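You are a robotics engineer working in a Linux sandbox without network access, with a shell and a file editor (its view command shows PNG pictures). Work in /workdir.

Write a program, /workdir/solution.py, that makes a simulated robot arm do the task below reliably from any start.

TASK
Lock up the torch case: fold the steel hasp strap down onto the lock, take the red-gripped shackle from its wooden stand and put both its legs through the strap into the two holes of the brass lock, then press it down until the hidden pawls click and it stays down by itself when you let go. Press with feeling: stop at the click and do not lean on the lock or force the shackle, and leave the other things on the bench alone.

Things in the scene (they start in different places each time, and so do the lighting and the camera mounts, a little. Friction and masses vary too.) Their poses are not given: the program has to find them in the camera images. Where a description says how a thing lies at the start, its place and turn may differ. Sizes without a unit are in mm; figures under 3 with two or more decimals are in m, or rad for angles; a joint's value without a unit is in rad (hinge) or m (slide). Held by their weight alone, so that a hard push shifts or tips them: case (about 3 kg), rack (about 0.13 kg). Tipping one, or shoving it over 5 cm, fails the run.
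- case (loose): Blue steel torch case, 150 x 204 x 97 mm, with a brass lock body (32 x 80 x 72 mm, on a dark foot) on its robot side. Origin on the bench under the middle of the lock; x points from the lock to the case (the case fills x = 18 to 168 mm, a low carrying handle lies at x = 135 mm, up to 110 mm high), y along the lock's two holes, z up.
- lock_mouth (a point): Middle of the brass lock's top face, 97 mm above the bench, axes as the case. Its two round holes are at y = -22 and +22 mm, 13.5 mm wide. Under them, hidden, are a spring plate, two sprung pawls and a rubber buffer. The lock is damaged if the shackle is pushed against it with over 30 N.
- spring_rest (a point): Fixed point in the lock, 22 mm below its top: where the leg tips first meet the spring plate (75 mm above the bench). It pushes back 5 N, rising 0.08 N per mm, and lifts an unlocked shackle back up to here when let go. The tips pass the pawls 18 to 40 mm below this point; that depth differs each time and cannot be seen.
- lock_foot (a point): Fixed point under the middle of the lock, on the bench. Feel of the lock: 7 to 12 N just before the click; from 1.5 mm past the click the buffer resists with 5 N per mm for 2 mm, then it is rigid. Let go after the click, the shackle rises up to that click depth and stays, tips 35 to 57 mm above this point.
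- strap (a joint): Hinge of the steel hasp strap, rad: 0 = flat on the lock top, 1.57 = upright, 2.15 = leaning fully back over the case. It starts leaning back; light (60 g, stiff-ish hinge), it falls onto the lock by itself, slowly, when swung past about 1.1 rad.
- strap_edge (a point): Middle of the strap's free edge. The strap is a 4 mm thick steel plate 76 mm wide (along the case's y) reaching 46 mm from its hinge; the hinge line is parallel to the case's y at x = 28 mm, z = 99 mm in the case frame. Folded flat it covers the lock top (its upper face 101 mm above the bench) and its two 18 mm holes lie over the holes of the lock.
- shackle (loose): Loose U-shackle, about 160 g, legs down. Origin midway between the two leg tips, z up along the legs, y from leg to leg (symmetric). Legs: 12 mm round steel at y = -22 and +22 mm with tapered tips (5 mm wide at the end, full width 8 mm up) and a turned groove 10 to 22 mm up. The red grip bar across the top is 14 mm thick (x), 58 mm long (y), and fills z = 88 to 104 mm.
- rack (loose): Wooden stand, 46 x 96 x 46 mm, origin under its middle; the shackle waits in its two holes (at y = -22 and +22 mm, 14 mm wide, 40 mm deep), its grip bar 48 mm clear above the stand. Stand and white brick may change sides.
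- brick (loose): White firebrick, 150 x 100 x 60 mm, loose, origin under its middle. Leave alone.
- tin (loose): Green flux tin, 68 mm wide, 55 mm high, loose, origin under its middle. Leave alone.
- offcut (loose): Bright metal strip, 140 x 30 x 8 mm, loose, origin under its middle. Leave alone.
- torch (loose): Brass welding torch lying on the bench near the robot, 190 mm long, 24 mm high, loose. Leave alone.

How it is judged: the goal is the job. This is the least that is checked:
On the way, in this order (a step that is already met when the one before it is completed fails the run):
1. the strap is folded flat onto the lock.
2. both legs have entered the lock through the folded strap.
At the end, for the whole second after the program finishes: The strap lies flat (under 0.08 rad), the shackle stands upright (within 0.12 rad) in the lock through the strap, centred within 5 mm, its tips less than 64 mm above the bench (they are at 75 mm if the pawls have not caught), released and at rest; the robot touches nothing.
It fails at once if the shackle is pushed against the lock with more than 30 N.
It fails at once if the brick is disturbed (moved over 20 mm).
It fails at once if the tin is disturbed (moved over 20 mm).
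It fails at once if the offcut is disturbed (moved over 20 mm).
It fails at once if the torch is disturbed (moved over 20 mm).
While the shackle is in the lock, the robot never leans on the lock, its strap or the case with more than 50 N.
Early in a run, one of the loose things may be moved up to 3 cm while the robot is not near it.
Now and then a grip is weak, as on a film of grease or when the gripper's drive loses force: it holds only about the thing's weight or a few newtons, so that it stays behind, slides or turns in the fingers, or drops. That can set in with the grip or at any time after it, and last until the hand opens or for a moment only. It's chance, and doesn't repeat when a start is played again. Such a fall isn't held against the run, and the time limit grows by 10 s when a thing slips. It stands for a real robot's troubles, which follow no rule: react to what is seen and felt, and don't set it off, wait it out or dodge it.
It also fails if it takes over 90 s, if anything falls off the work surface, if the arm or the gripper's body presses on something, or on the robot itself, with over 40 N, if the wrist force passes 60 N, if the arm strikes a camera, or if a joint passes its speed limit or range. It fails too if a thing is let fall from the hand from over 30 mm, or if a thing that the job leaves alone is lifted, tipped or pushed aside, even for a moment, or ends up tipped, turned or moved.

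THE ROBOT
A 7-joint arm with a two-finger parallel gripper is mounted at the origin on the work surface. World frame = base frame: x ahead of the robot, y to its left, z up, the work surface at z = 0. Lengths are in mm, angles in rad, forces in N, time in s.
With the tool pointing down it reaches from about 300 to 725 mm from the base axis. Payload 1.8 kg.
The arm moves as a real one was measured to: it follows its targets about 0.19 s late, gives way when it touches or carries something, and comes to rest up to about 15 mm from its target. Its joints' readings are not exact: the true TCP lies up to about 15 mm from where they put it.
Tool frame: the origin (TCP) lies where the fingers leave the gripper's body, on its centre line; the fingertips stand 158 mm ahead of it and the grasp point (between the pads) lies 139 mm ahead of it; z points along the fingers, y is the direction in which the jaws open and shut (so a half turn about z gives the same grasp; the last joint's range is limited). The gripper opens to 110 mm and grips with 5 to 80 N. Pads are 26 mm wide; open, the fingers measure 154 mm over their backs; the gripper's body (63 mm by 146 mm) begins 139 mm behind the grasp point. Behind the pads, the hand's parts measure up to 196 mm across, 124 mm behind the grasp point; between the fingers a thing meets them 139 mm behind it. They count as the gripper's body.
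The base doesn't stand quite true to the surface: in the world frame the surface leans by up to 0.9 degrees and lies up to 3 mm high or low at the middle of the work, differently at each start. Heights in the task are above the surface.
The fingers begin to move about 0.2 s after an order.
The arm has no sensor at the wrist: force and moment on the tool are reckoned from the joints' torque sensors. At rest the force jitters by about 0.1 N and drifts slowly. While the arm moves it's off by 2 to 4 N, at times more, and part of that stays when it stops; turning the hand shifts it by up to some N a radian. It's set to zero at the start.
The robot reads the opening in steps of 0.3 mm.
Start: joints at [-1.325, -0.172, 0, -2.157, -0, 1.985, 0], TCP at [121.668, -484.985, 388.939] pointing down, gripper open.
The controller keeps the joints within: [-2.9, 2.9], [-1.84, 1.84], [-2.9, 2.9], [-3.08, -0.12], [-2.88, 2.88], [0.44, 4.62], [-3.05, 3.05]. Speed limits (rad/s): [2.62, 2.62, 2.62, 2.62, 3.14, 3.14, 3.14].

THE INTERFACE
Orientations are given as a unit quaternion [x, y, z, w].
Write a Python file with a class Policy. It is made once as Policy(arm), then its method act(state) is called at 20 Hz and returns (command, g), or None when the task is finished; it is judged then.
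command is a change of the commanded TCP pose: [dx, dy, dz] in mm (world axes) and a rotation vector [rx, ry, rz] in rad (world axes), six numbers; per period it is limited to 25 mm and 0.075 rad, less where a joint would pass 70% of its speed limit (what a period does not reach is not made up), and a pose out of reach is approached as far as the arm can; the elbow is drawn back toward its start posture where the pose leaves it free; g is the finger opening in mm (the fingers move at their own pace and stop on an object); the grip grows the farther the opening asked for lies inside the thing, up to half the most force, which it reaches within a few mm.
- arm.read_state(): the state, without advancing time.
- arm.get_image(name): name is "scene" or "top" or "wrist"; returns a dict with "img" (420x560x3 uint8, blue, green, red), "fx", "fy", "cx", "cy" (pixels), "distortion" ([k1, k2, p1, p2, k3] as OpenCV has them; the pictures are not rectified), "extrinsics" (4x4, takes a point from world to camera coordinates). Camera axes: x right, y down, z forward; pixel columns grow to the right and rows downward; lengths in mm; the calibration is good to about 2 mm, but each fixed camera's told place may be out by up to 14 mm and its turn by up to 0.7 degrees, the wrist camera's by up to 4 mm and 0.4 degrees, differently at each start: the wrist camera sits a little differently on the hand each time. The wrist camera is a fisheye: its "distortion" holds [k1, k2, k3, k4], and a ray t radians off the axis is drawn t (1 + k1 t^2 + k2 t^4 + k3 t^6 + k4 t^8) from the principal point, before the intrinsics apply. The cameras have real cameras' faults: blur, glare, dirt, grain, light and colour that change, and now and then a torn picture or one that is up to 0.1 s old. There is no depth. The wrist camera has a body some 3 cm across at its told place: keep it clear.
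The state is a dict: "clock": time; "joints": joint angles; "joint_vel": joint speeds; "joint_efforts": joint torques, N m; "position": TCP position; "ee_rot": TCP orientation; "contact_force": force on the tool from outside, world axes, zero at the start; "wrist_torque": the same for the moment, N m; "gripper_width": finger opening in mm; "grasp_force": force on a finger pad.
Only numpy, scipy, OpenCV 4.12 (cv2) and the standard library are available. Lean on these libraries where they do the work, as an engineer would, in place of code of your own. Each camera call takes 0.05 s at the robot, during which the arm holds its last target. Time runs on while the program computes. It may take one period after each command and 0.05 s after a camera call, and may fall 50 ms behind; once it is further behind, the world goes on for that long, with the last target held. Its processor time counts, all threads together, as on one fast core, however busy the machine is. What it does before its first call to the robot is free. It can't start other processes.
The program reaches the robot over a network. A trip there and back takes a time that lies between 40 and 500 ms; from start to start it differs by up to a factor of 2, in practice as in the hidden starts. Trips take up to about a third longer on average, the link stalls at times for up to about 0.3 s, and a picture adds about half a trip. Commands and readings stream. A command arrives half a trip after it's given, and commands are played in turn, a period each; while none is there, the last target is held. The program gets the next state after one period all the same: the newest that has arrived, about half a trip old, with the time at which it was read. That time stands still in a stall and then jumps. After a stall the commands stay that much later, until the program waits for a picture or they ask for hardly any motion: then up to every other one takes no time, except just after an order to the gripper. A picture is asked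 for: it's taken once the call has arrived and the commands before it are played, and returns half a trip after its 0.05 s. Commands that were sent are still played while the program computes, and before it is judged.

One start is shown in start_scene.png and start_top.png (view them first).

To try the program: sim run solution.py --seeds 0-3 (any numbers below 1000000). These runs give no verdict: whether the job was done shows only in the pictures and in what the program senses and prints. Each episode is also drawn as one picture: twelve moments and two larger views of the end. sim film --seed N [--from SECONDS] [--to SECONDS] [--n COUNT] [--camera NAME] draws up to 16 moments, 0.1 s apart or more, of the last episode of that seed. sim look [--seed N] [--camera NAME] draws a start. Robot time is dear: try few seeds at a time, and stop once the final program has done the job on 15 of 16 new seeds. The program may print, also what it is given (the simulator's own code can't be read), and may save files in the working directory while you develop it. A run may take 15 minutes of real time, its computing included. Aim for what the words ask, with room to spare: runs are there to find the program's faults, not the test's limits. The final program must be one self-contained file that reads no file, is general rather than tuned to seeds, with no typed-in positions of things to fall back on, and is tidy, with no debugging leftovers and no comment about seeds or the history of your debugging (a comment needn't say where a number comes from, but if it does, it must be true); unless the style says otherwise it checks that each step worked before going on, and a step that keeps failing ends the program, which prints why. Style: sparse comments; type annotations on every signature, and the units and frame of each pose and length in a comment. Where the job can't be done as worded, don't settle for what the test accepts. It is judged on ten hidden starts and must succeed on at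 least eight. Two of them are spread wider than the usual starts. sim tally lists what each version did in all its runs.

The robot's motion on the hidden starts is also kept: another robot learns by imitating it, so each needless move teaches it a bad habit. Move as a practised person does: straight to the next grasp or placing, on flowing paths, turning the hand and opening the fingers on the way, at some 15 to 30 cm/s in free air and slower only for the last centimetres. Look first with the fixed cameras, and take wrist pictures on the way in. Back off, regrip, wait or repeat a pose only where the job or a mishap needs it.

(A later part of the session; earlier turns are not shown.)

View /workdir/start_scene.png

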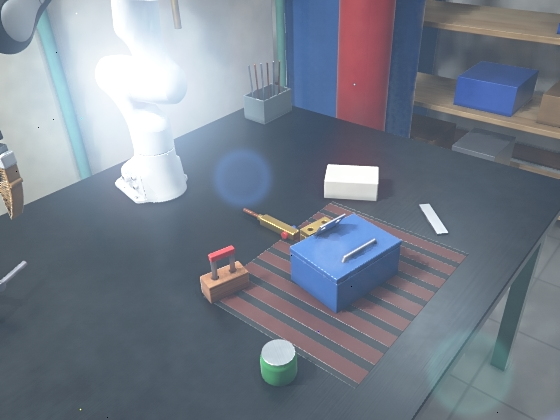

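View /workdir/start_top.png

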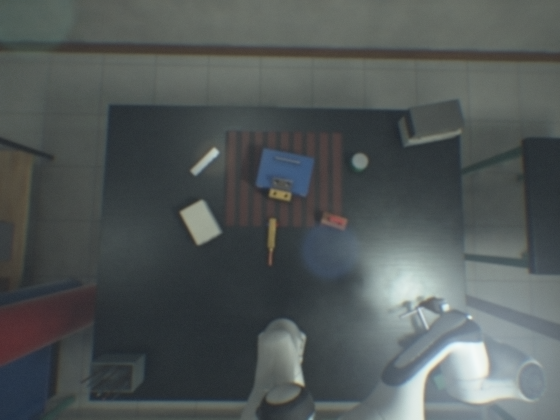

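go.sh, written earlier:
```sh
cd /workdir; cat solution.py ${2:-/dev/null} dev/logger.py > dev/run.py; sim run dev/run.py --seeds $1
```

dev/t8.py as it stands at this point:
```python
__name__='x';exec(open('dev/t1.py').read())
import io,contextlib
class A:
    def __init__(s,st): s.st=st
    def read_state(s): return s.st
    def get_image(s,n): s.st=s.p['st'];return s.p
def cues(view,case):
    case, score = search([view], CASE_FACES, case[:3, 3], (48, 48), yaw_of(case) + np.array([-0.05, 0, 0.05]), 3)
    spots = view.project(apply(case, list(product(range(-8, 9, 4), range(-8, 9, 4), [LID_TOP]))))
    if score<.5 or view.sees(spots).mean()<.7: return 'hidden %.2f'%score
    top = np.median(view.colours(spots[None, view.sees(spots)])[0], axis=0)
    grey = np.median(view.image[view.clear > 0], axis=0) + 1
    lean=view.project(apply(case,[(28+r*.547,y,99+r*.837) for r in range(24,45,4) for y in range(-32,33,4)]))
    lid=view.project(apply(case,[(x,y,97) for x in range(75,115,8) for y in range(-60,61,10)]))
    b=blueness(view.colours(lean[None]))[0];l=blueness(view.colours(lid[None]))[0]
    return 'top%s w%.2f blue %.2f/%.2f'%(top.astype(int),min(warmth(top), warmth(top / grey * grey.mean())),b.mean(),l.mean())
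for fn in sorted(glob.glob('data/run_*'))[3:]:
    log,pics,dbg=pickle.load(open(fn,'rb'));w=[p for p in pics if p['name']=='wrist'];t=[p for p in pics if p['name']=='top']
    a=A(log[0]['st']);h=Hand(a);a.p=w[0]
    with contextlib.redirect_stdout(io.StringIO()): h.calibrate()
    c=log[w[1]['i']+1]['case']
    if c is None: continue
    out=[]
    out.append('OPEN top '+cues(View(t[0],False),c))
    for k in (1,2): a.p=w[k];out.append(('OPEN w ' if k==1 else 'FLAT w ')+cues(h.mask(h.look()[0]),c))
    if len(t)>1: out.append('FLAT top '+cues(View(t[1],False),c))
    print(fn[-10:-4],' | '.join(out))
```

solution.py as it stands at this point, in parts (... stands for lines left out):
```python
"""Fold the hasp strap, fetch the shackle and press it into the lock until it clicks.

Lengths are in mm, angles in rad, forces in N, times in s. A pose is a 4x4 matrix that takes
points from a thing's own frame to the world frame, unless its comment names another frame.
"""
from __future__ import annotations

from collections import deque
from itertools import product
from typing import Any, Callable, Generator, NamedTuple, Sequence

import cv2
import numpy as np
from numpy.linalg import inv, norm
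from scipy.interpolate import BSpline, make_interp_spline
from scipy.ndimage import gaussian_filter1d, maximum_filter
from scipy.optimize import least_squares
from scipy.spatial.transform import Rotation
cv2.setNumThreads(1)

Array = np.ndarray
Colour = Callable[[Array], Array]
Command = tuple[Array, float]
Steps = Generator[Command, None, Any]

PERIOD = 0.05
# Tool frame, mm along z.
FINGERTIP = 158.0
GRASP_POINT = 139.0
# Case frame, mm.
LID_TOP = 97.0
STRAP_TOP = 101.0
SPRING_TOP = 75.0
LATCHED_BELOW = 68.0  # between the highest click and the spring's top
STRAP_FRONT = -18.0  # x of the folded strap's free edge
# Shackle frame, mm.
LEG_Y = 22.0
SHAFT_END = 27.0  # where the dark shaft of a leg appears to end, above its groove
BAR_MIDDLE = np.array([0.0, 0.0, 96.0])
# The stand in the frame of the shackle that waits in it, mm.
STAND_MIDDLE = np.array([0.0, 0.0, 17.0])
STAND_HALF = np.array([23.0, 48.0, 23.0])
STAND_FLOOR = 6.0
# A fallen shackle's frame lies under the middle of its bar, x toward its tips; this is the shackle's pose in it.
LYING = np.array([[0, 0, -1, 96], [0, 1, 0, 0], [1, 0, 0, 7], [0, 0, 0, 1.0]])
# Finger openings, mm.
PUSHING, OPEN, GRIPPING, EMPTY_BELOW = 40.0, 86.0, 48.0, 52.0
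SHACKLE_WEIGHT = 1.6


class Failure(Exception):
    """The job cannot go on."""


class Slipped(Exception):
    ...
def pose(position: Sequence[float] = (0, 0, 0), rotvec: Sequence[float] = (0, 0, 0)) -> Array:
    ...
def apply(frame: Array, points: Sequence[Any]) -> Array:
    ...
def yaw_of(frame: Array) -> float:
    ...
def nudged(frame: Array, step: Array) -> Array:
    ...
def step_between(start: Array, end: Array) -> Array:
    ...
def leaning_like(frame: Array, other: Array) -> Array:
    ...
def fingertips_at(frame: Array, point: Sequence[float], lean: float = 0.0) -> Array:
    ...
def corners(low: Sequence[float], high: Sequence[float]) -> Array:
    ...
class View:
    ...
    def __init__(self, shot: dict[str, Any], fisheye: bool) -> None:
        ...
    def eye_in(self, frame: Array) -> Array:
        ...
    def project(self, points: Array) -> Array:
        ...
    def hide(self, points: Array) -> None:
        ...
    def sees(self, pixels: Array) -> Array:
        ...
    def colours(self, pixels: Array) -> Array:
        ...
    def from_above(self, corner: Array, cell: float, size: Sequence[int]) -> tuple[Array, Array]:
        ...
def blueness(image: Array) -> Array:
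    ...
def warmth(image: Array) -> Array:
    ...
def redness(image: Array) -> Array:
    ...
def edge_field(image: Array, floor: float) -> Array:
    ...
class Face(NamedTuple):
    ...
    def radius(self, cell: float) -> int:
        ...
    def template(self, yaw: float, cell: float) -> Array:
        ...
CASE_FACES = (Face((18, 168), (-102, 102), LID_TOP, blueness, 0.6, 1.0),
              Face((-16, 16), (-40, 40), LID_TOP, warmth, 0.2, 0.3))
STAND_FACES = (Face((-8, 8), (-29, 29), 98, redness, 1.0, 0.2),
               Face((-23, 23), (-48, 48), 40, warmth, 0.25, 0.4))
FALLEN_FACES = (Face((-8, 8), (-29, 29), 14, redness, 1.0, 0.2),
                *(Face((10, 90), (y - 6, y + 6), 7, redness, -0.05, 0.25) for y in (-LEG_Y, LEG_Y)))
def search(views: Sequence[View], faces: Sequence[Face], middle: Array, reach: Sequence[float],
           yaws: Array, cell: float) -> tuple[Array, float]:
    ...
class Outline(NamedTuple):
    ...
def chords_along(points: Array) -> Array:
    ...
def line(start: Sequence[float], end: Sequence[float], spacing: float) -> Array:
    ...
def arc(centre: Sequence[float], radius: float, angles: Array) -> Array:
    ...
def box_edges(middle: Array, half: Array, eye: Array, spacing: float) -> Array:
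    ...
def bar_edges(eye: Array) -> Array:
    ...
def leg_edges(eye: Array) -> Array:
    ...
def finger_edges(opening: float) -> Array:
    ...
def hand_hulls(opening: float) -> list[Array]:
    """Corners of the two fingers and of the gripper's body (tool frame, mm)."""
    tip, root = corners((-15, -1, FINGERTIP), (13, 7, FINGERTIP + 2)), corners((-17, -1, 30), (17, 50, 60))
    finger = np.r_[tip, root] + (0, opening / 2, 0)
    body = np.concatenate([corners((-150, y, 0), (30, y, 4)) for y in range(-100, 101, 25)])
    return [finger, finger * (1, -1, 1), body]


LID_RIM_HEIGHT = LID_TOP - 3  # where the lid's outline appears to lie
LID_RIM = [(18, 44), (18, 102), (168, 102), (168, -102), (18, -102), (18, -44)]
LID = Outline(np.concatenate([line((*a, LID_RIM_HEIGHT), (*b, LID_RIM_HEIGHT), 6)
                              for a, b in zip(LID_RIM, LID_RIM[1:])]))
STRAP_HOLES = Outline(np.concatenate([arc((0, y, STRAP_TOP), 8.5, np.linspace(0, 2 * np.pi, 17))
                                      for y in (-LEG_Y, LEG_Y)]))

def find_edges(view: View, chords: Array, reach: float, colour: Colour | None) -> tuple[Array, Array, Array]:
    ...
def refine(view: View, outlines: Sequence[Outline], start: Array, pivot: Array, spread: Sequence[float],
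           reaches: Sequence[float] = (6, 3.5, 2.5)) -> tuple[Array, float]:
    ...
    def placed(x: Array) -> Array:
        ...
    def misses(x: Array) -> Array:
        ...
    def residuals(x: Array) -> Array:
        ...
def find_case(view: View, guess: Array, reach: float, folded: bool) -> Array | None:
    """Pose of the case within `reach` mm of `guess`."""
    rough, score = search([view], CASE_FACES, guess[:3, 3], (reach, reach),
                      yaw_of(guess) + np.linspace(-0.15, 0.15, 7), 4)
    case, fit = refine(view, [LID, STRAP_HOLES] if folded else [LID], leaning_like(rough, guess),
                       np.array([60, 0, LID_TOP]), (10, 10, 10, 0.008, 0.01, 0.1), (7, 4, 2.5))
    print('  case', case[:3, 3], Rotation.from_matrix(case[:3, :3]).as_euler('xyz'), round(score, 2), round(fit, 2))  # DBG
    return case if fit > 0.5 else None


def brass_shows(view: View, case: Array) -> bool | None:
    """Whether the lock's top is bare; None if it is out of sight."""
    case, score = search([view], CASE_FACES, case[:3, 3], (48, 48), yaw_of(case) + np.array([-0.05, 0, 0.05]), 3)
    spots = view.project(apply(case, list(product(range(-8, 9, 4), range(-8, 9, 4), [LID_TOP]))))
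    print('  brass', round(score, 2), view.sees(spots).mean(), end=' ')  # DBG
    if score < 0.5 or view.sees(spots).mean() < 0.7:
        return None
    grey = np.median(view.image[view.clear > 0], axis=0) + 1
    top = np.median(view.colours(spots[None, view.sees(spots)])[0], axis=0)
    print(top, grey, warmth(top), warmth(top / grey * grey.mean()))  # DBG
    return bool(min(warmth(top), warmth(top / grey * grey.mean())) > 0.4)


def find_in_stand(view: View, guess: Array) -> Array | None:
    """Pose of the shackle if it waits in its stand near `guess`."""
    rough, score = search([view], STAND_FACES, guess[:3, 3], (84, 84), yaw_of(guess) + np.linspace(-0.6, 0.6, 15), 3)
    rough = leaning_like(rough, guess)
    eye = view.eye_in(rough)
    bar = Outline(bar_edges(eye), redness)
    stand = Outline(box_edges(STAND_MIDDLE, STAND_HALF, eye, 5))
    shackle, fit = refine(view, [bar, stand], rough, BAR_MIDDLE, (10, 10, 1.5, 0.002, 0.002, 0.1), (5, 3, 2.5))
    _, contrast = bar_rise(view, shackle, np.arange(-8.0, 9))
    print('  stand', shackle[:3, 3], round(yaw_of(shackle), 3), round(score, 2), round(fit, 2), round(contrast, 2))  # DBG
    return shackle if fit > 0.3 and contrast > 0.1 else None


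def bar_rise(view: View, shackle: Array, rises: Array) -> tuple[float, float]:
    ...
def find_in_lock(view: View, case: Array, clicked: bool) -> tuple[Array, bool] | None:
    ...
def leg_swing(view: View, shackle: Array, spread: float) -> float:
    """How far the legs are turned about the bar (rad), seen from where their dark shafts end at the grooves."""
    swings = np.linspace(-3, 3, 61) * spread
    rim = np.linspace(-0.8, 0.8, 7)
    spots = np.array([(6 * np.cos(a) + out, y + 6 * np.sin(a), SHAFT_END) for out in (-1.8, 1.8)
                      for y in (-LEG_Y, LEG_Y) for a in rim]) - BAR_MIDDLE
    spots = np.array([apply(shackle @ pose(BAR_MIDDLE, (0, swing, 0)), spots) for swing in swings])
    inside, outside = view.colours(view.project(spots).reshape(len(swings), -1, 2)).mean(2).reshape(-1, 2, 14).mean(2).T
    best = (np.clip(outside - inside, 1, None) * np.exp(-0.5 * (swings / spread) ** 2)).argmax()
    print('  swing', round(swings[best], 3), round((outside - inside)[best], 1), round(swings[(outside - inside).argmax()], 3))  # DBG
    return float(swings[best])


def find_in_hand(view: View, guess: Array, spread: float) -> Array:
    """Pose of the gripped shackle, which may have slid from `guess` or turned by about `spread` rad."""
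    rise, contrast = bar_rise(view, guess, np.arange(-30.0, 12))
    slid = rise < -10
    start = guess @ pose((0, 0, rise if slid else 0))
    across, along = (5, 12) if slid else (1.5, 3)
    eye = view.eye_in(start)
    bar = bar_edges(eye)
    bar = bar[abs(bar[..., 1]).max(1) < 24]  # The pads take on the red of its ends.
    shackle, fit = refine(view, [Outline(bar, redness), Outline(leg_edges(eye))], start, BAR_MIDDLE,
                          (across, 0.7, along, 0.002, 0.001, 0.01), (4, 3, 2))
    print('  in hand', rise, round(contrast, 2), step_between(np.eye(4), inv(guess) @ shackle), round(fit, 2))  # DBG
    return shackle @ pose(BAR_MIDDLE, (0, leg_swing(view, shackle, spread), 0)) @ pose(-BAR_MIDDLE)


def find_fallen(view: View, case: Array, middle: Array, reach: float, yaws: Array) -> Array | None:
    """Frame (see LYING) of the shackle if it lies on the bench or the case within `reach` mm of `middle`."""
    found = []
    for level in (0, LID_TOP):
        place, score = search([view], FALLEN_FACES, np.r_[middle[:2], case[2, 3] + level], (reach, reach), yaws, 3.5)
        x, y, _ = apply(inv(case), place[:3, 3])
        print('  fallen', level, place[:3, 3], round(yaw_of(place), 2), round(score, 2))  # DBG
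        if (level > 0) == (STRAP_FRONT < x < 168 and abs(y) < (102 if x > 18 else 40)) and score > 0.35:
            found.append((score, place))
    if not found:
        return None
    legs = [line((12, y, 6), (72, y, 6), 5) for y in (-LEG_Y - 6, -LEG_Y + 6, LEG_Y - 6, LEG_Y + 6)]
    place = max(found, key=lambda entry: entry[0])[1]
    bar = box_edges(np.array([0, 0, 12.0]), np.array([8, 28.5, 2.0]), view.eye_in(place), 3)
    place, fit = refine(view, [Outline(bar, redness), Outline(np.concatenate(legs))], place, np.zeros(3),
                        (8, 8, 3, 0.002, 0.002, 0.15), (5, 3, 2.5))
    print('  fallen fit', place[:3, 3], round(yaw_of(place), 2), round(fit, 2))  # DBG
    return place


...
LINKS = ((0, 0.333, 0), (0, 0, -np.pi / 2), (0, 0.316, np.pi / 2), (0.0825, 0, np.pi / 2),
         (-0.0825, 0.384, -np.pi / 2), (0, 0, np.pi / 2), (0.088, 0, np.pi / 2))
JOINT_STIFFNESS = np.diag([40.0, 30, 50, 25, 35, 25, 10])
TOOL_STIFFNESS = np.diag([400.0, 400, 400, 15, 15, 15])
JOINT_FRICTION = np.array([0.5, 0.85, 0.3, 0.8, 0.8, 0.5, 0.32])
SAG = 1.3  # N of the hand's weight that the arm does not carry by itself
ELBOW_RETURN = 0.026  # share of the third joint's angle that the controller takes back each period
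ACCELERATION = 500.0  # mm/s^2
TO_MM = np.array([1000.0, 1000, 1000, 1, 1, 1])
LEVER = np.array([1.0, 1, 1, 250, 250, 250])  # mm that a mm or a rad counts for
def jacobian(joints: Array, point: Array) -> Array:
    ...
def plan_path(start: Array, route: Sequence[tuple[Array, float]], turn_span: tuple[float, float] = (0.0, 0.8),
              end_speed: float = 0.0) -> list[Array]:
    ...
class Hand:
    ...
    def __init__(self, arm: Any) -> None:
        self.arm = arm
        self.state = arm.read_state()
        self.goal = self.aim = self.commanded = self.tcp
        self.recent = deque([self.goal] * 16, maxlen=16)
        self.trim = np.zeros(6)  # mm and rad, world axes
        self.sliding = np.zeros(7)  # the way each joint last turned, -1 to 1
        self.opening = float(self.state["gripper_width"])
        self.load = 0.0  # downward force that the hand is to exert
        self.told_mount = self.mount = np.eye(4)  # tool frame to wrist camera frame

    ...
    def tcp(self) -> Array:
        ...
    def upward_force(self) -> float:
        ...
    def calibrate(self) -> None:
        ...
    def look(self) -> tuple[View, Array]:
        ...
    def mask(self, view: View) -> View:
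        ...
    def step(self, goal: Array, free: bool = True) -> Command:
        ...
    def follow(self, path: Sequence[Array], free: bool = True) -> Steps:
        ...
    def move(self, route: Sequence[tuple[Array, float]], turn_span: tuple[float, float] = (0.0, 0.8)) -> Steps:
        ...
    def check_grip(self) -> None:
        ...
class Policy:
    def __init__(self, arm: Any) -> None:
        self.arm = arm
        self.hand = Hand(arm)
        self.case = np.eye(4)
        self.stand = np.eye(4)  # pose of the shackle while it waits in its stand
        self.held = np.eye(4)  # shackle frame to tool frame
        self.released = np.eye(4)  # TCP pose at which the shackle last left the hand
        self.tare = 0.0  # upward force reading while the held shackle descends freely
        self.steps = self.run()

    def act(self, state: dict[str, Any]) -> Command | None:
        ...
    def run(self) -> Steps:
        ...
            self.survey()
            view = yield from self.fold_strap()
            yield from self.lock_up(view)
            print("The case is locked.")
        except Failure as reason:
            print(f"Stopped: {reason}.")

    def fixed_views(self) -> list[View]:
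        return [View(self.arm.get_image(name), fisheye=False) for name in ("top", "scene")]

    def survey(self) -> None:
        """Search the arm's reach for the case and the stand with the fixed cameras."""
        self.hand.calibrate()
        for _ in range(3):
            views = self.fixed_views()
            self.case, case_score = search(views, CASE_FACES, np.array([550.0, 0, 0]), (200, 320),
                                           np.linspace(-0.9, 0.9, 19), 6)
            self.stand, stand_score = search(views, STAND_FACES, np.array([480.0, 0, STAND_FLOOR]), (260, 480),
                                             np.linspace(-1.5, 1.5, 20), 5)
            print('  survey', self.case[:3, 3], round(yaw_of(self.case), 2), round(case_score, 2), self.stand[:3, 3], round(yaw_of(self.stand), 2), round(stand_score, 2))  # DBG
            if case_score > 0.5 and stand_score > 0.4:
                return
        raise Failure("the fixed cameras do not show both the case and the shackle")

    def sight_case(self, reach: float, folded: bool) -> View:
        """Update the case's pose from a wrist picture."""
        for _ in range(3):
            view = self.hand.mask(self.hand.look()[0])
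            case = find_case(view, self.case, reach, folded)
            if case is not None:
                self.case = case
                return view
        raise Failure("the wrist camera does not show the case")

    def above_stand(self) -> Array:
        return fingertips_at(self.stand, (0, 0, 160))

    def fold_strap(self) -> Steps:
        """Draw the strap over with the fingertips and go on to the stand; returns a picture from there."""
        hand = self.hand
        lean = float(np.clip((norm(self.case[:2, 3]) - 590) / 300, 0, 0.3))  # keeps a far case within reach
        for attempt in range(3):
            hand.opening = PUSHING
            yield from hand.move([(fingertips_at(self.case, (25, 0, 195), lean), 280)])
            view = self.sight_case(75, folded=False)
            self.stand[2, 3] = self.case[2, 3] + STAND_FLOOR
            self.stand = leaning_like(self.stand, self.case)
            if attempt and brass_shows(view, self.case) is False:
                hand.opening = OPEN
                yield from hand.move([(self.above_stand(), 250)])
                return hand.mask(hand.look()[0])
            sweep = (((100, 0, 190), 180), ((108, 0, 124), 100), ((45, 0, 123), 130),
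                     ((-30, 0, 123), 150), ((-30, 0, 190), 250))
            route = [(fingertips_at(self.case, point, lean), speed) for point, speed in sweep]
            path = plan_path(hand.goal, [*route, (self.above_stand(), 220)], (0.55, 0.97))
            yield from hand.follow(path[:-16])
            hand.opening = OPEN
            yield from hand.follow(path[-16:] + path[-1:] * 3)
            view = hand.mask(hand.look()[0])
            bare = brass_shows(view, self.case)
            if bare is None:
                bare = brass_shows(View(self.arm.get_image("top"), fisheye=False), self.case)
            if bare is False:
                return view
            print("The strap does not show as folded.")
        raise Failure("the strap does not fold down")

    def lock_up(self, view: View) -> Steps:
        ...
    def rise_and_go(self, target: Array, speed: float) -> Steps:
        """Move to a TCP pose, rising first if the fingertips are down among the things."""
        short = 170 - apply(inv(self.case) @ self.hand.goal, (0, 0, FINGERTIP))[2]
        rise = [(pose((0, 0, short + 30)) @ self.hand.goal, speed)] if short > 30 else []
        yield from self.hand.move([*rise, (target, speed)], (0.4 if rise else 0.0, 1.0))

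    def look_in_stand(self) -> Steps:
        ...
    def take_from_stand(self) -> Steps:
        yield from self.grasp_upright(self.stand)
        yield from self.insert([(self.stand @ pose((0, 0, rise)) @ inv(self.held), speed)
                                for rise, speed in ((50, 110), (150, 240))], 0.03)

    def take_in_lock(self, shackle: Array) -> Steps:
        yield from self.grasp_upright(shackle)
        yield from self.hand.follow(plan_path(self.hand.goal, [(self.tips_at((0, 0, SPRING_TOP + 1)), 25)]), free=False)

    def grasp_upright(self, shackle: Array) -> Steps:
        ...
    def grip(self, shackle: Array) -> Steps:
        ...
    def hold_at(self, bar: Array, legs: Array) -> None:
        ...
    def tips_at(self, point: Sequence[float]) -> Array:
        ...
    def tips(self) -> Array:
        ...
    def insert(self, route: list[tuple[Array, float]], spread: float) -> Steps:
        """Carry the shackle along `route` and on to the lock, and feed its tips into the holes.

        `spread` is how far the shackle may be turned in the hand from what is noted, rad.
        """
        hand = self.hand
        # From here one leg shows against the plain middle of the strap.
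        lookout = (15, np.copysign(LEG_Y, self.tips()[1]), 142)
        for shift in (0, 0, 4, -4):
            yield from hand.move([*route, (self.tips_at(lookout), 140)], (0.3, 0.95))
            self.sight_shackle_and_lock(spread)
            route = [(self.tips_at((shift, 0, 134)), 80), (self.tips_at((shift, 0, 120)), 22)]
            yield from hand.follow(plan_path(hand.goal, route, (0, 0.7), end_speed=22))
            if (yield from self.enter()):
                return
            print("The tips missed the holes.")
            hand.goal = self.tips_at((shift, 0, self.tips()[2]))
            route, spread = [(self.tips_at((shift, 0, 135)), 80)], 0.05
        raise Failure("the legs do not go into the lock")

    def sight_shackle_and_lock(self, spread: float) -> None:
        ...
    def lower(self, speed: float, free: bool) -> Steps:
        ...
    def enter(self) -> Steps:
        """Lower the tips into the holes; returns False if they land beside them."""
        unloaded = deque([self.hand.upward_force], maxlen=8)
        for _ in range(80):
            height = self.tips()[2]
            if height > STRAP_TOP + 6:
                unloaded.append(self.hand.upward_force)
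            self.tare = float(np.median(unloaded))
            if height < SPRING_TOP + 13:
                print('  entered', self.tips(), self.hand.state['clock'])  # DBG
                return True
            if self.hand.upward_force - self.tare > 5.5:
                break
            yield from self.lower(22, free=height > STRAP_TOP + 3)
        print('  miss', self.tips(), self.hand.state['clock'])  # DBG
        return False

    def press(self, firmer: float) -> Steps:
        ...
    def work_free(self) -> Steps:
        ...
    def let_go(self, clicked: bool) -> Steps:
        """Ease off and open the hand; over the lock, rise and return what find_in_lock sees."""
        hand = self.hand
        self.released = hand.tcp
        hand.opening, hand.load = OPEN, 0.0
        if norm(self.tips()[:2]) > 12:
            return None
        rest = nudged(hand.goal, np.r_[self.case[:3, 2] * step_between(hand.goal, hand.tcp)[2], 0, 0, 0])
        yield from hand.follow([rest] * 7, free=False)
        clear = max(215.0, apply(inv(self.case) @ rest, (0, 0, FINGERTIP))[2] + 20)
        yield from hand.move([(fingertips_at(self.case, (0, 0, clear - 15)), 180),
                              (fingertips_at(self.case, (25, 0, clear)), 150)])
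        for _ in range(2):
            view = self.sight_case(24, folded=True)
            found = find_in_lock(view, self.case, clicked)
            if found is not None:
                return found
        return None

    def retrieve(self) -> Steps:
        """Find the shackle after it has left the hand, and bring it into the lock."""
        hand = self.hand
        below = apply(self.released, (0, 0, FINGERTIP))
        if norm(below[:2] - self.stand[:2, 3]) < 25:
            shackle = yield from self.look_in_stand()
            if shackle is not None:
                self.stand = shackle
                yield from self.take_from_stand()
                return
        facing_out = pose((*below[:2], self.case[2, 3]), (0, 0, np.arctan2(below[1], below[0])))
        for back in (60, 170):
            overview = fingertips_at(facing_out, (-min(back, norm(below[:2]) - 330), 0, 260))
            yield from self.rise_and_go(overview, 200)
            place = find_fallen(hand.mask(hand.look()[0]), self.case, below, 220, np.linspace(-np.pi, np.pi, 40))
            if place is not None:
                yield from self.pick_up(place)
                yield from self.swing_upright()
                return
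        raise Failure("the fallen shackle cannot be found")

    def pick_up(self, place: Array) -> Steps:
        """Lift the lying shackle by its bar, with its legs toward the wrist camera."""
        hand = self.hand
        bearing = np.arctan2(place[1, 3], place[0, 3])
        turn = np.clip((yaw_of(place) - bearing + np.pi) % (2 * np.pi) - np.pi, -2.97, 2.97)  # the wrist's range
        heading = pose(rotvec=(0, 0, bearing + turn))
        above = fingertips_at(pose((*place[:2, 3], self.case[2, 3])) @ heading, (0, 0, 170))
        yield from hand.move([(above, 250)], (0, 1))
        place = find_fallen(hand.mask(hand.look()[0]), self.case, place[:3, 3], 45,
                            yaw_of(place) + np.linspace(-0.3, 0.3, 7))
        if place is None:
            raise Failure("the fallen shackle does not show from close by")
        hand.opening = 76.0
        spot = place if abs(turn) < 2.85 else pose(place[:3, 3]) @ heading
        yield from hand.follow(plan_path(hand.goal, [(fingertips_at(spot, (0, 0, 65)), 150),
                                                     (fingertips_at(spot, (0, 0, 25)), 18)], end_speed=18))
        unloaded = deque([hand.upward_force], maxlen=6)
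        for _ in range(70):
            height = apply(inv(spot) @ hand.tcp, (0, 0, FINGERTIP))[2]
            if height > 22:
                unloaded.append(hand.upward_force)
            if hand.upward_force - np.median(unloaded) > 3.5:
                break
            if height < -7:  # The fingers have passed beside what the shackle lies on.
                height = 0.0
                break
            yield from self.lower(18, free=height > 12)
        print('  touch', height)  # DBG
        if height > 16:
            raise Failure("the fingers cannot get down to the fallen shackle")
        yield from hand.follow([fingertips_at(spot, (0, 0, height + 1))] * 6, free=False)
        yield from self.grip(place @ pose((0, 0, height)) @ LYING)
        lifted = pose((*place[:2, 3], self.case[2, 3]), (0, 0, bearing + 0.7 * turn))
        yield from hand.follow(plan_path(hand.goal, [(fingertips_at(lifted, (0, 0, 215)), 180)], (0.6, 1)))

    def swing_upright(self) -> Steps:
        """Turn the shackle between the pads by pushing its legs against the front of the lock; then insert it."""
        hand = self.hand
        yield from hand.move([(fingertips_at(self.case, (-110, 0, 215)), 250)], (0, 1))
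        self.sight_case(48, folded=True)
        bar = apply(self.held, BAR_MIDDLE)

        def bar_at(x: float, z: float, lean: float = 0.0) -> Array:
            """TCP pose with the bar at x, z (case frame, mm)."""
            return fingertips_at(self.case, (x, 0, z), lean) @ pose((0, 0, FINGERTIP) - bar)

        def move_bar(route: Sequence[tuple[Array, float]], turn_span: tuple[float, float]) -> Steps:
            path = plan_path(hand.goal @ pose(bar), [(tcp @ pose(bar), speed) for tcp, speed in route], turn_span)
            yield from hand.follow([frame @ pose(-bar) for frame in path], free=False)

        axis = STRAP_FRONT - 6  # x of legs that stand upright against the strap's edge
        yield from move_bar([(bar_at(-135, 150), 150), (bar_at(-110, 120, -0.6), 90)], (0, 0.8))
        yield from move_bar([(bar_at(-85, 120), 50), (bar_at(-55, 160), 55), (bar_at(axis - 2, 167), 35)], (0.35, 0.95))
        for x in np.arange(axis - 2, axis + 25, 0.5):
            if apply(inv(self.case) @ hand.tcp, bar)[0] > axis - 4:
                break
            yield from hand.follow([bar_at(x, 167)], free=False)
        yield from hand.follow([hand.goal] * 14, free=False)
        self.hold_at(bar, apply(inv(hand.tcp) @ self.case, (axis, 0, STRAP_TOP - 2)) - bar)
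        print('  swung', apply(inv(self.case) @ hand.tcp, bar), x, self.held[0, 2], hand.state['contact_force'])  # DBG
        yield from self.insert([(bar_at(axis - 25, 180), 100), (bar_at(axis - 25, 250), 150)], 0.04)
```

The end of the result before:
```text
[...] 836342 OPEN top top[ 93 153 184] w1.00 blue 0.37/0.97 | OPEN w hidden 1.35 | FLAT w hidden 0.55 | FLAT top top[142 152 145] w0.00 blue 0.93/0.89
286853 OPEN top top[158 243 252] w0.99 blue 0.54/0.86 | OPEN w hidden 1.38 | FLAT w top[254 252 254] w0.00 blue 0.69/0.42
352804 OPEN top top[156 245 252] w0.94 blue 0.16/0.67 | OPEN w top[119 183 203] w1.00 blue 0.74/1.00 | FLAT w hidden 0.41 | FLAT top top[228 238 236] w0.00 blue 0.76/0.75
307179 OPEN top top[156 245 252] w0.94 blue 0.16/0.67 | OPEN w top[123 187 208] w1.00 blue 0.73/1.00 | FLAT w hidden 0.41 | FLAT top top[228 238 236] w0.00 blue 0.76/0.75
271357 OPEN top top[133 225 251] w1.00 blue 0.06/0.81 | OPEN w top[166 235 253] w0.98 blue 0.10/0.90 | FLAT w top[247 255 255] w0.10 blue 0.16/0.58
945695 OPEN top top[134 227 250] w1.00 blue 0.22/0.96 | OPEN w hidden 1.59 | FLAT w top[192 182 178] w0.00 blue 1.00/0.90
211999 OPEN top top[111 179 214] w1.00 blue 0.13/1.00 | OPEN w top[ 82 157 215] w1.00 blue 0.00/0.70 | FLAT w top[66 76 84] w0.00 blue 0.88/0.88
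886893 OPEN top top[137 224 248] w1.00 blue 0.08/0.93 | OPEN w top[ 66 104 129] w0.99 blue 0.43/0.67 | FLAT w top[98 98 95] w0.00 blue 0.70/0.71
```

```bash
cd /workdir && python3 - <<'E'
s=open('solution.py').read()
a=s.index('def brass_shows');b=s.index('def find_in_stand')
s=s[:a]+'''def strap_is_open(view: View, case: Array) -> bool | None:
    """Whether the strap has left the lock's brass top bare; None if that is out of sight."""
    case, score = search([view], CASE_FACES, case[:3, 3], (48, 48), yaw_of(case) + np.array([-0.05, 0, 0.05]), 3)

    def patch(middle: Sequence[float], half_width: float) -> Array:
        offsets = list(product(np.linspace(-8, 8, 5), np.linspace(-half_width, half_width, 9), [0]))
        return view.project(apply(case, np.add(middle, offsets)))

    spots = patch((0, 0, LID_TOP), 8)
    if score < 0.5 or view.sees(spots).mean() < 0.7:
        return None
    top = np.median(view.colours(spots[None, view.sees(spots)])[0], axis=0)
    if top.min() > 215:  # Glare hides the colour, but a strap that leans back also hides part of the blue lid.
        hidden, lid = (blueness(view.colours(patch(middle, 32)[None])).mean()
                       for middle in (LEANING_STRAP, (95, 0, LID_TOP)))
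        print('  glare', top, hidden, lid)  # DBG
        return bool(hidden < 0.6 * lid)
    grey = np.median(view.image[view.clear > 0], axis=0) + 1
    return bool(min(warmth(top), warmth(top / grey * grey.mean())) > 0.4)


'''+s[b:]
s=s.replace("brass_shows(","strap_is_open(")
s=s.replace("STRAP_FRONT = -18.0  # x of the folded strap's free edge\n","STRAP_FRONT = -18.0  # x of the folded strap's free edge\nLEANING_STRAP = (46.0, 0.0, 127.0)  # a point of the strap while it leans back\n")
s=s.replace('''            bare = strap_is_open(view, self.case)
            if bare is None:
                bare = strap_is_open(View(self.arm.get_image("top"), fisheye=False), self.case)
            if bare is False:''','''            is_open = strap_is_open(view, self.case)
            if is_open is None:
                is_open = strap_is_open(View(self.arm.get_image("top"), fisheye=False), self.case)
            if is_open is False:''')
s=s.replace("if hand.upward_force - np.median(unloaded) > 3.5:\n","if hand.upward_force - np.median(unloaded) > (3.5 if height < 8 else 8):  # Higher up it may be a graze.\n")
open('solution.py','w').write(s)
E
cat > dev/t9.py <<'E'
exec(open('dev/t8.py').read().split('def cues')[0])
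for fn in sorted(glob.glob('data/run_*'))[3:]:
    log,pics,dbg=pickle.load(open(fn,'rb'));w=[p for p in pics if p['name']=='wrist'];t=[p for p in pics if p['name']=='top']
    a=A(log[0]['st']);h=Hand(a);a.p=w[0]
    with contextlib.redirect_stdout(io.StringIO()): h.calibrate()
    c=log[w[1]['i']+1]['case']
    out=[strap_is_open(View(t[0],False),c)]
    for k in (1,2): a.p=w[k];out.append(strap_is_open(h.mask(h.look()[0]),c))
    if len(t)>1: out.append(strap_is_open(View(t[1],False),c))
    print(fn[-10:-4],out)
E
python3 dev/t9.py; sim film --seed 7 --from 4 --to 19 --n 16 --camera top
```

```text
215601 [True, True, None, False]
233570 [True, True, False]
922432 [True, True, False]
360583 [True, True, False, False]
891409 [True, True, False]
577809 [True, True, False]
876369 [True, True, False]
  glare [255. 255. 255.] 0.71261674 0.8669476
913414 [True, True, False]
  glare [228.485 238.625 237.049] 0.7483354 0.7330894
149929 [True, True, None, False]
287580 [True, None, False]
411155 [True, True, False]
  glare [221.023 251.    252.   ] 0.16167043 0.672495
  glare [222.397 255.    255.   ] 0.48023888 0.9589263
  glare [240.027 240.5   238.062] 0.97057277 0.7827572
550652 [True, True, False]
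428236 [True, True, False]
836342 [True, None, None, False]
  glare [254.746 252.625 254.125] 0.6895679 0.38943535
286853 [True, None, False]
  glare [229.042 238.819 237.   ] 0.74815184 0.7296629
352804 [True, True, None, False]
  glare [228.773 238.562 237.086] 0.7474963 0.7306499
307179 [True, True, None, False]
  glare [247.981 255.    255.   ] 0.13886933 0.7242347
271357 [True, True, True]
945695 [True, None, False]
211999 [True, True, False]
886893 [True, True, False]
picture: /workdir/pics/part_2_7.png
```

View /workdir/pics/part_2_7.png

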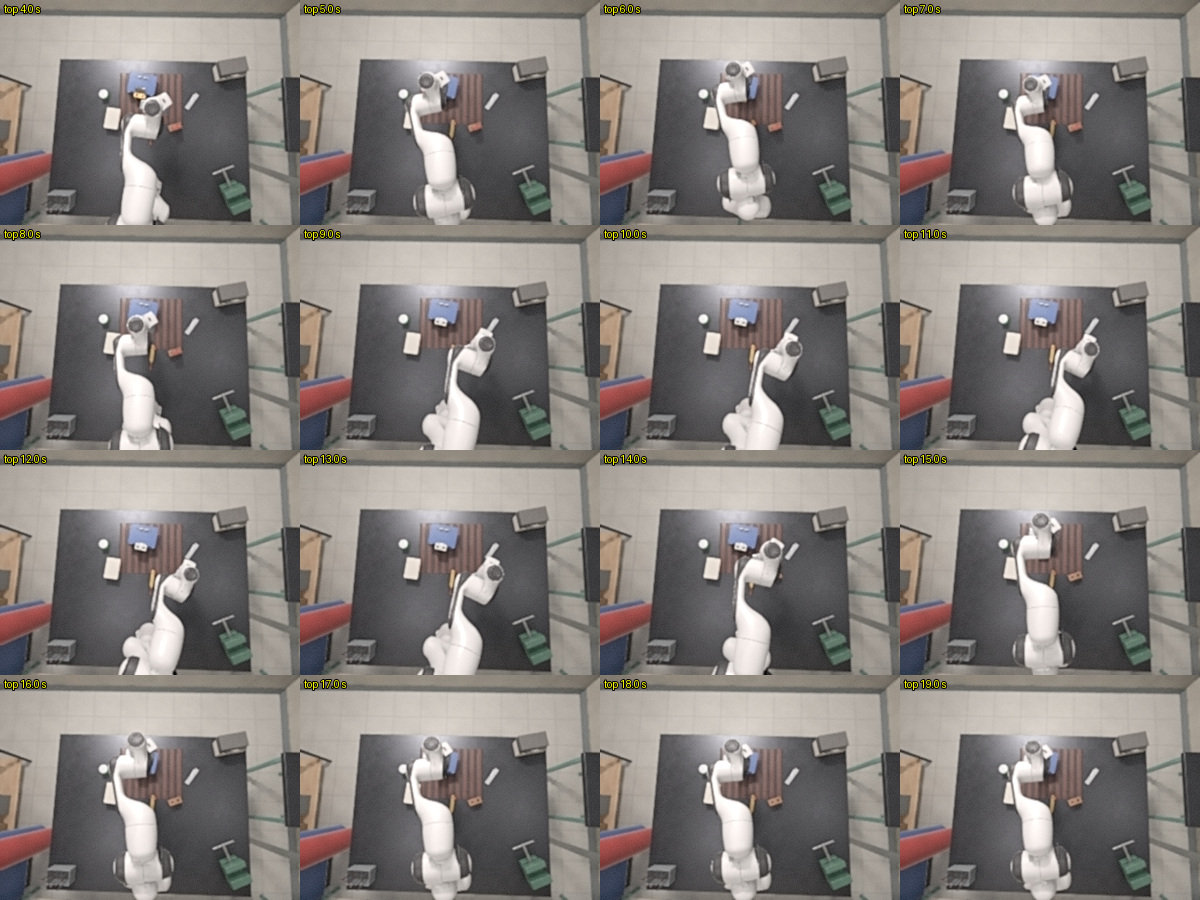

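```bash
cd /workdir && cat > dev/t10.py <<'E'
exec(open('dev/t8.py').read().split('def cues')[0])
for fn in sorted(glob.glob('data/run_*'))[3:]:
    log,pics,dbg=pickle.load(open(fn,'rb'))
    ig=next(i for i,l in enumerate(log) if l['st']['grasp_force']>15)
    T0=tool(log[ig]['st']);P=np.array([apply(inv(T0)@tool(l['st']),(0,0,235))-(0,0,235) for l in log[ig:ig+40]])
    G=np.array([apply(inv(log[ig]['goal'])@l['goal'],(0,0,235))-(0,0,235) for l in log[ig:ig+40]])
    f=lambda P,z:P[np.argmax(-P[:,2]>z),:2].round(1)
    print(fn[-10:-4],'tcp',f(P,10),f(P,20),f(P,32),f(P,40),'goal',f(G,32),f(G,40), 'Fxy',max(norm(np.subtract(l['st']['contact_force'],log[ig-12]['st']['contact_force'])[:2]) for l in log[ig:ig+16]).round(1))
E
python3 dev/t10.py
```

```text
215601 tcp [1.6 0.6] [2.2 1. ] [2.6 1.2] [3.  1.3] goal [-0.2  0. ] [-0.2  0. ] Fxy 1.0
233570 tcp [ 0.8 -1.1] [ 1.7 -2. ] [ 2.4 -2.8] [ 2.7 -3.2] goal [ 0.9 -0. ] [ 1.1 -0. ] Fxy 1.2
922432 tcp [ 0.8 -1.4] [ 1.7 -1.6] [ 2.4 -1.9] [ 2.9 -2.2] goal [0.9 0. ] [ 1. -0.] Fxy 0.9
360583 tcp [ 2.1 -0.9] [ 2.9 -0.7] [ 3.5 -0.6] [ 4.1 -0.6] goal [ 0.5 -0. ] [ 0.6 -0. ] Fxy 2.1
891409 tcp [ 2.1 -0.8] [ 3.  -0.7] [ 3.5 -0.6] [ 4.1 -0.6] goal [0.5 0. ] [ 0.6 -0. ] Fxy 2.1
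577809 tcp [ 2.1 -0.8] [ 2.8 -0.7] [ 3.7 -0.6] [ 4.  -0.6] goal [0.5 0. ] [ 0.6 -0. ] Fxy 1.6
876369 tcp [ 2.1 -0.8] [ 3.  -0.7] [ 3.5 -0.5] [ 4.1 -0.6] goal [ 0.5 -0. ] [ 0.6 -0. ] Fxy 2.1
913414 tcp [ 1.2 -1.9] [ 1.3 -1.7] [ 2. -2.] [ 2.5 -2.3] goal [1. 0.] [ 1.1 -0. ] Fxy 1.4
149929 tcp [ 1.9 -0. ] [3.2 0. ] [4.4 0.3] [4.9 0.5] goal [ 0.2 -0. ] [ 0.2 -0. ] Fxy 2.2
287580 tcp [ 2.2 -1.3] [ 3.5 -1.4] [ 4.1 -1.3] [ 5.1 -1.2] goal [ 0.3 -0. ] [0.4 0. ] Fxy 2.1
411155 tcp [ 0.6 -0.3] [ 1.4 -0.4] [ 2.3 -0.6] [ 3.2 -1. ] goal [0.7 0. ] [0.8 0. ] Fxy 2.2
550652 tcp [ 2.9 -0.6] [ 3.6 -1.1] [ 4.4 -1.7] [ 4.7 -2.1] goal [0.1 0. ] [0.1 0. ] Fxy 1.5
428236 tcp [0.8 0.2] [1.7 0.4] [2.4 0.7] [2.9 0.9] goal [ 0.7 -0. ] [ 0.8 -0. ] Fxy 1.4
836342 tcp [ 1.3 -1.5] [ 2.1 -1.6] [ 2.4 -1.6] [ 3.  -1.9] goal [0.3 0. ] [0.3 0. ] Fxy 2.0
286853 tcp [0.9 0.5] [1.5 0.4] [2.1 0.4] [2.7 0.6] goal [1. 0.] [1.1 0. ] Fxy 1.3
352804 tcp [ 2. -0.] [ 3.2 -0. ] [4.3 0.2] [4.8 0.4] goal [-0.  0.] [-0.  0.] Fxy 2.3
307179 tcp [ 2.3 -0.1] [ 3.5 -0.1] [4.7 0.2] [5.2 0.4] goal [0.1 0. ] [0.1 0. ] Fxy 2.2
271357 tcp [ 1.2 -0.5] [ 2.1 -0.8] [ 3.  -1.3] [ 3.4 -1.6] goal [0.1 0. ] [0.1 0. ] Fxy 1.6
945695 tcp [ 1.7 -0.1] [2.  0.4] [2.3 0.7] [2.6 1.1] goal [-0.2  0. ] [-0.2  0. ] Fxy 1.3
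211999 tcp [2.4 1.5] [3.2 1.5] [4.1 1.5] [4.7 1.5] goal [ 0.4 -0. ] [ 0.4 -0. ] Fxy 1.0
886893 tcp [ 0.8 -0.8] [ 1.6 -1. ] [ 2.3 -1.1] [ 2.7 -1.3] goal [ 0.8 -0. ] [ 0.9 -0. ] Fxy 1.6
```

```bash
cd /workdir && cat > dev/t10.py <<'E'
exec(open('dev/t8.py').read().split('def cues')[0])
import sys
for fn in sorted(glob.glob('data/run_*'))[int(sys.argv[1]):]:
    log,pics,dbg=pickle.load(open(fn,'rb'))
    ig=next(i for i,l in enumerate(log) if l['st']['grasp_force']>15)
    T0=tool(log[ig]['st']);p0=apply(T0,(0,0,235));F=inv(pose(p0,(0,0,np.arctan2(p0[1],p0[0]))))
    P=np.array([apply(F@tool(l['st']),(0,0,235)) for l in log[ig:ig+40]])
    G=np.array([apply(F@l['goal'],(0,0,235)) for l in log[ig:ig+40]]);G-=G[0]
    f=lambda P,z:P[np.argmax(P[:,2]>z),:2].round(1)
    print(fn[-10:-4],p0[:2].round(),'tcp',f(P,10),f(P,20),f(P,32),f(P,40),'goal',f(G,32),f(G,40))
E
python3 dev/t10.py 3
```

```text
215601 [ 583. -209.] tcp [1.3 1. ] [1.9 1.2] [2.2 1.5] [2.4 1.8] goal [-0.4 -0.1] [-0.5 -0.1]
233570 [507. 221.] tcp [ 1.3 -0.2] [ 2.5 -0.6] [ 3.5 -1. ] [ 4.  -1.1] goal [ 0.2 -0.8] [ 0.2 -0.9]
922432 [444. 375.] tcp [1.6 0.5] [2.4 0. ] [ 3.1 -0.2] [ 3.7 -0.2] goal [ 0.6 -0.6] [ 0.6 -0.7]
360583 [ 530. -382.] tcp [1.5 1.6] [2.4 1.8] [2.9 2. ] [3.4 2.3] goal [0.3 0.2] [0.4 0.2]
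891409 [ 530. -382.] tcp [1.6 1.6] [2.4 1.8] [3. 2.] [3.4 2.2] goal [0.3 0.2] [0.4 0.2]
577809 [ 530. -382.] tcp [1.6 1.7] [2.3 1.8] [3.1 2.1] [3.5 2.3] goal [0.3 0.2] [0.4 0.2]
876369 [ 530. -382.] tcp [1.6 1.6] [2.4 1.8] [3. 2.] [3.5 2.3] goal [0.3 0.2] [0.4 0.2]
913414 [514. 257.] tcp [2.3 0.3] [2.3 0.1] [ 2.9 -0.3] [ 3.4 -0.5] goal [ 0.7 -0.8] [ 0.7 -0.8]
149929 [ 422. -198.] tcp [1.3 1.4] [2.3 2.3] [3.3 2.9] [3.8 3.2] goal [-0.   0.1] [-0.   0.1]
287580 [ 359. -323.] tcp [1.  2.4] [2.  3.3] [2.5 3.6] [3.4 4.1] goal [0.3 0.2] [0.3 0.2]
411155 [390. 405.] tcp [ 0.7 -0. ] [ 1.5 -0.3] [ 2.4 -0.5] [ 3.4 -0.5] goal [ 0.7 -0.3] [ 0.7 -0.3]
550652 [328. 370.] tcp [ 1.8 -2.4] [ 2.7 -2.8] [ 3.6 -3.3] [ 4.2 -3.4] goal [ 0.1 -0. ] [ 0.1 -0. ]
428236 [ 511. -332.] tcp [0.7 0.3] [1.5 0.5] [2.2 0.7] [2.7 0.8] goal [0.4 0.4] [0.4 0.4]
836342 [ 545. -306.] tcp [1.6 1.3] [2.3 1.2] [2.6 1.2] [3.3 1.5] goal [ 0.1 -0. ] [ 0.1 -0.1]
286853 [533. 192.] tcp [ 0.9 -0.6] [ 1.5 -0.6] [ 2.2 -0.8] [ 2.9 -1. ] goal [ 1.1 -0.2] [ 1.2 -0.2]
352804 [ 422. -198.] tcp [1.4 1.5] [2.2 2.3] [3.1 2.9] [3.6 3.1] goal [-0.1 -0. ] [-0.2 -0. ]
307179 [ 423. -198.] tcp [1.6 1.7] [2.5 2.6] [3.5 3.2] [3.9 3.4] goal [-0.1  0.1] [-0.1  0.1]
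271357 [410. 185.] tcp [ 1.1 -0.8] [ 1.9 -1.4] [ 2.8 -2. ] [ 3.3 -2.1] goal [-0.  -0.2] [-0.1 -0.3]
945695 [ 513. -180.] tcp [0.5 1.6] [1.1 1.7] [1.5 1.8] [2. 2.] goal [-0.2 -0.1] [-0.2 -0.1]
211999 [396. 299.] tcp [ 1.5 -2.4] [ 2.1 -2.8] [ 3.  -3.2] [ 3.5 -3.4] goal [ 0.3 -0. ] [ 0.3 -0. ]
886893 [581. 181.] tcp [1.1 0. ] [ 1.8 -0.3] [ 2.4 -0.6] [ 2.8 -0.8] goal [ 0.5 -0.5] [ 0.5 -0.6]
```

```bash
cd /workdir && python3 - <<'E'
s=open('solution.py').read()
def rep(a,b):
    global s
    assert s.count(a)==1,a
    s=s.replace(a,b)
rep('''        yield from self.insert([(self.stand @ pose((0, 0, rise)) @ inv(self.held), speed)
''','''        # The lift leans back a little: the hand drifts outward as it starts to rise, and would drag the stand.
        yield from self.insert([(self.stand @ pose((-4.5, 0, rise)) @ inv(self.held), speed)
''')
rep('''    rough, score = search([view], CASE_FACES, guess[:3, 3], (reach, reach),
                      yaw_of(guess) + np.linspace(-0.15, 0.15, 7), 4)
''','''    yaws = yaw_of(guess) + np.linspace(-0.15, 0.15, 7)
    rough, _ = search([view], CASE_FACES, guess[:3, 3], (reach, reach), yaws, 4)
''')
rep("round(score, 2), round(fit, 2))  # DBG\n    return case","round(fit, 2))  # DBG\n    return case")
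rep("rough, score = search([view], STAND_FACES","rough, _ = search([view], STAND_FACES")
rep("round(yaw_of(shackle), 3), round(score, 2),","round(yaw_of(shackle), 3),")
rep("rise, contrast = bar_rise(view, guess, np.arange(-30.0, 12))","rise, _ = bar_rise(view, guess, np.arange(-30.0, 12))")
rep('''    shackle, fit = refine(view, [Outline(bar, redness), Outline(leg_edges(eye))], start, BAR_MIDDLE,
                          (across''','''    shackle, _ = refine(view, [Outline(bar, redness), Outline(leg_edges(eye))], start, BAR_MIDDLE,
                        (across''')
rep("rise, round(contrast, 2), step_between(np.eye(4), inv(guess) @ shackle), round(fit, 2))","rise, step_between(np.eye(4), inv(guess) @ shackle))")
rep('''    place, fit = refine(view, [Outline(bar, redness), Outline(np.concatenate(legs))], place, np.zeros(3),
                        (8, 8, 3, 0.002, 0.002, 0.15), (5, 3, 2.5))
    print('  fallen fit', place[:3, 3], round(yaw_of(place), 2), round(fit, 2))  # DBG
    return place
''','''    return refine(view, [Outline(bar, redness), Outline(np.concatenate(legs))], place, np.zeros(3),
                  (8, 8, 3, 0.002, 0.002, 0.15), (5, 3, 2.5))[0]
''')
rep('''    inside, outside = view.colours(view.project(spots).reshape(len(swings), -1, 2)).mean(2).reshape(-1, 2, 14).mean(2).T
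''','''    brightness = view.colours(view.project(spots).reshape(len(swings), -1, 2)).mean(2)
    inside, outside = brightness.reshape(len(swings), 2, -1).mean(2).T
''')
rep('''        yield from self.hand.follow(plan_path(self.hand.goal, [(self.tips_at((0, 0, SPRING_TOP + 1)), 25)]), free=False)
''','''        path = plan_path(self.hand.goal, [(self.tips_at((0, 0, SPRING_TOP + 1)), 25)])
        yield from self.hand.follow(path, free=False)
''')
rep('''Lengths are in mm, angles in rad, forces in N, times in s. A pose is a 4x4 matrix that takes
points from a thing's own frame to the world frame, unless its comment names another frame.
''','''Lengths are in mm, angles in rad, forces in N, times in s. A pose is a 4x4 matrix that takes
points from a thing's own frame to the world frame, unless its comment names another frame.
A point or height that is passed along with a pose is in that pose's frame.
''')
rep("SHACKLE_WEIGHT = 1.6\n","SHACKLE_WEIGHT = 1.6  # N\n")
rep("PERIOD = 0.05\n","PERIOD = 0.05  # s\n")
rep('''LID_RIM_HEIGHT = LID_TOP - 3  # where''','''# Case frame, mm.
LID_RIM_HEIGHT = LID_TOP - 3  # where''')
rep("        self.goal = self.aim = self.commanded = self.tcp\n","        # TCP poses: where it should be, that plus the trim, and the controller's target.\n        self.goal = self.aim = self.commanded = self.tcp\n")
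rep("self.load = 0.0  # downward force that the hand is to exert","self.load = 0.0  # downward force that the hand is to exert, N")
rep('''self.opening = float(self.state["gripper_width"])\n''','''self.opening = float(self.state["gripper_width"])  # mm\n''')
rep("        self.case = np.eye(4)\n","        self.case = np.eye(4)  # pose of the case\n")
rep("while the held shackle descends freely","while the held shackle descends freely, N")
rep('''"""Update the case's pose from a wrist picture."""''','''"""Update the case's pose, within `reach` mm, from a wrist picture."""''')
rep('''            sweep = (((100, 0, 190), 180),''','''            # Fingertip points (case frame, mm) and speeds (mm/s).
            sweep = (((100, 0, 190), 180),''')
rep("# From here one leg shows against the plain middle of the strap.","# With the tips here (case frame, mm), one leg shows against the plain middle of the strap.")
rep('''"""Move to a TCP pose, rising first''','''"""Move to a TCP pose at `speed` mm/s, rising first''')
rep('''            height = self.tips()[2]
            if height > STRAP''','''            height = self.tips()[2]  # case frame, mm
            if height > STRAP''')
rep("        below = apply(self.released, (0, 0, FINGERTIP))\n","        below = apply(self.released, (0, 0, FINGERTIP))  # world, mm\n")
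rep("            height = apply(inv(spot) @ hand.tcp, (0, 0, FINGERTIP))[2]\n","            height = apply(inv(spot) @ hand.tcp, (0, 0, FINGERTIP))[2]  # mm above what the shackle lies on\n")
rep("        bar = apply(self.held, BAR_MIDDLE)\n","        bar = apply(self.held, BAR_MIDDLE)  # tool frame, mm\n")
rep("# x of legs that stand upright against the strap's edge","# x of legs that stand upright against the strap's edge (case frame, mm)")
rep("        clear = max(215.0,","        # Fingertip height (case frame, mm) that clears the shackle.\n        clear = max(215.0,")
rep("    def above_stand(self) -> Array:\n",'''    def above_stand(self) -> Array:
        """TCP pose from which to look at the stand."""
''')
rep('''        for _ in range(3):
            views = self.fixed_views()
''','''        for _ in range(3):
            views = [View(self.arm.get_image(name), fisheye=False) for name in ("top", "scene")]
''')
rep('''    def fixed_views(self) -> list[View]:
        return [View(self.arm.get_image(name), fisheye=False) for name in ("top", "scene")]

''','')
rep('''"""Search the arm's reach for the case and the stand with the fixed cameras."""''','''"""Search the arm's reach (world, mm) for the case and the stand with the fixed cameras."""''')
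open('dev/dbg.py','w').write(s)
E
cat > dev/mk.sh <<'E'
cd /workdir; sed '/# DBG$/d' dev/dbg.py > solution.py
E
sed -i 's#cat solution.py#cat dev/dbg.py#' dev/go.sh
sh dev/mk.sh; awk 'length>120{print FILENAME": "FNR": "length}' solution.py; python3 -m pyflakes solution.py 2>&1 | head; grep -n "print(" solution.py; sh dev/go.sh 15 dev/h2.py 2>&1 | tail -40
```

```text
627:            print("The case is locked.")
629:            print(f"Stopped: {reason}.")
686:            print("The strap does not show as folded.")
703:                print("The grip on the shackle did not hold.")
714:            print("The shackle has not latched.")
788:            print("The tips missed the holes.")
856:        print("The legs have caught on the rim.")
seed 15: ran (36.03 s, 0.47 s of it while the program computed)
  peaks (forces smoothed over 0.04 s; joint_speed as a share of its limit): {'wrist_N': 9.11, 'joint_speed': 0.3}
  printed:
      fingers [  0.084  -3.753 136.194] 1.0
      survey [520.  36.   0.] -0.3 1.33 [400. 190.   6.] -0.55 0.95
      case [530.185  22.859   2.993] [ 0.004  0.001 -0.281] 0.92
      glare [248. 255. 255.] 0.14252797 0.7224421
    The strap does not show as folded.
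      case [550.049  38.461   3.536] [ 0.008  0.001 -0.281] 0.94
      glare [255. 255. 255.] 0.29835093 0.6726352
    The strap does not show as folded.
      case [549.828  38.947   3.305] [ 0.01   0.002 -0.283] 0.93
      glare [253.938 247.    246.   ] 0.95720285 0.94462425
      stand [412.999 183.867   8.517] -0.565 0.51 0.81
      grasp [  0.382   0.114 142.93 ] 55.216 39.98561148298904
      in hand 0.0 [-0.244  0.228 -0.186  0.     0.     0.005]
      swing 0.015 29.7 0.024
      case [550.144  38.837   3.397] [ 0.013  0.001 -0.284] 0.94
      miss [ 0.576  1.104 98.864] 26.05
    The tips missed the holes.
      in hand -1.0 [ 0.266  0.185 -0.541  0.     0.     0.003]
      swing 0.015 47.4 0.02
      case [550.113  39.177   3.35 ] [ 0.015  0.001 -0.285] 0.93
      entered [-0.386 -0.93  86.937] 30.275
      pressed [-0.683  0.41  47.001] 9.8 32.725
      case [550.162  38.746   2.855] [ 0.016  0.001 -0.282] 0.88
      in lock 0.78 [ 0.059  0.606 51.121] 0.63 lean 0.098 0.81
    The case is locked.
    log 1799220825393694115
seed 15 drawn, picture: /workdir/pics/film_48_15.png
1 run
```

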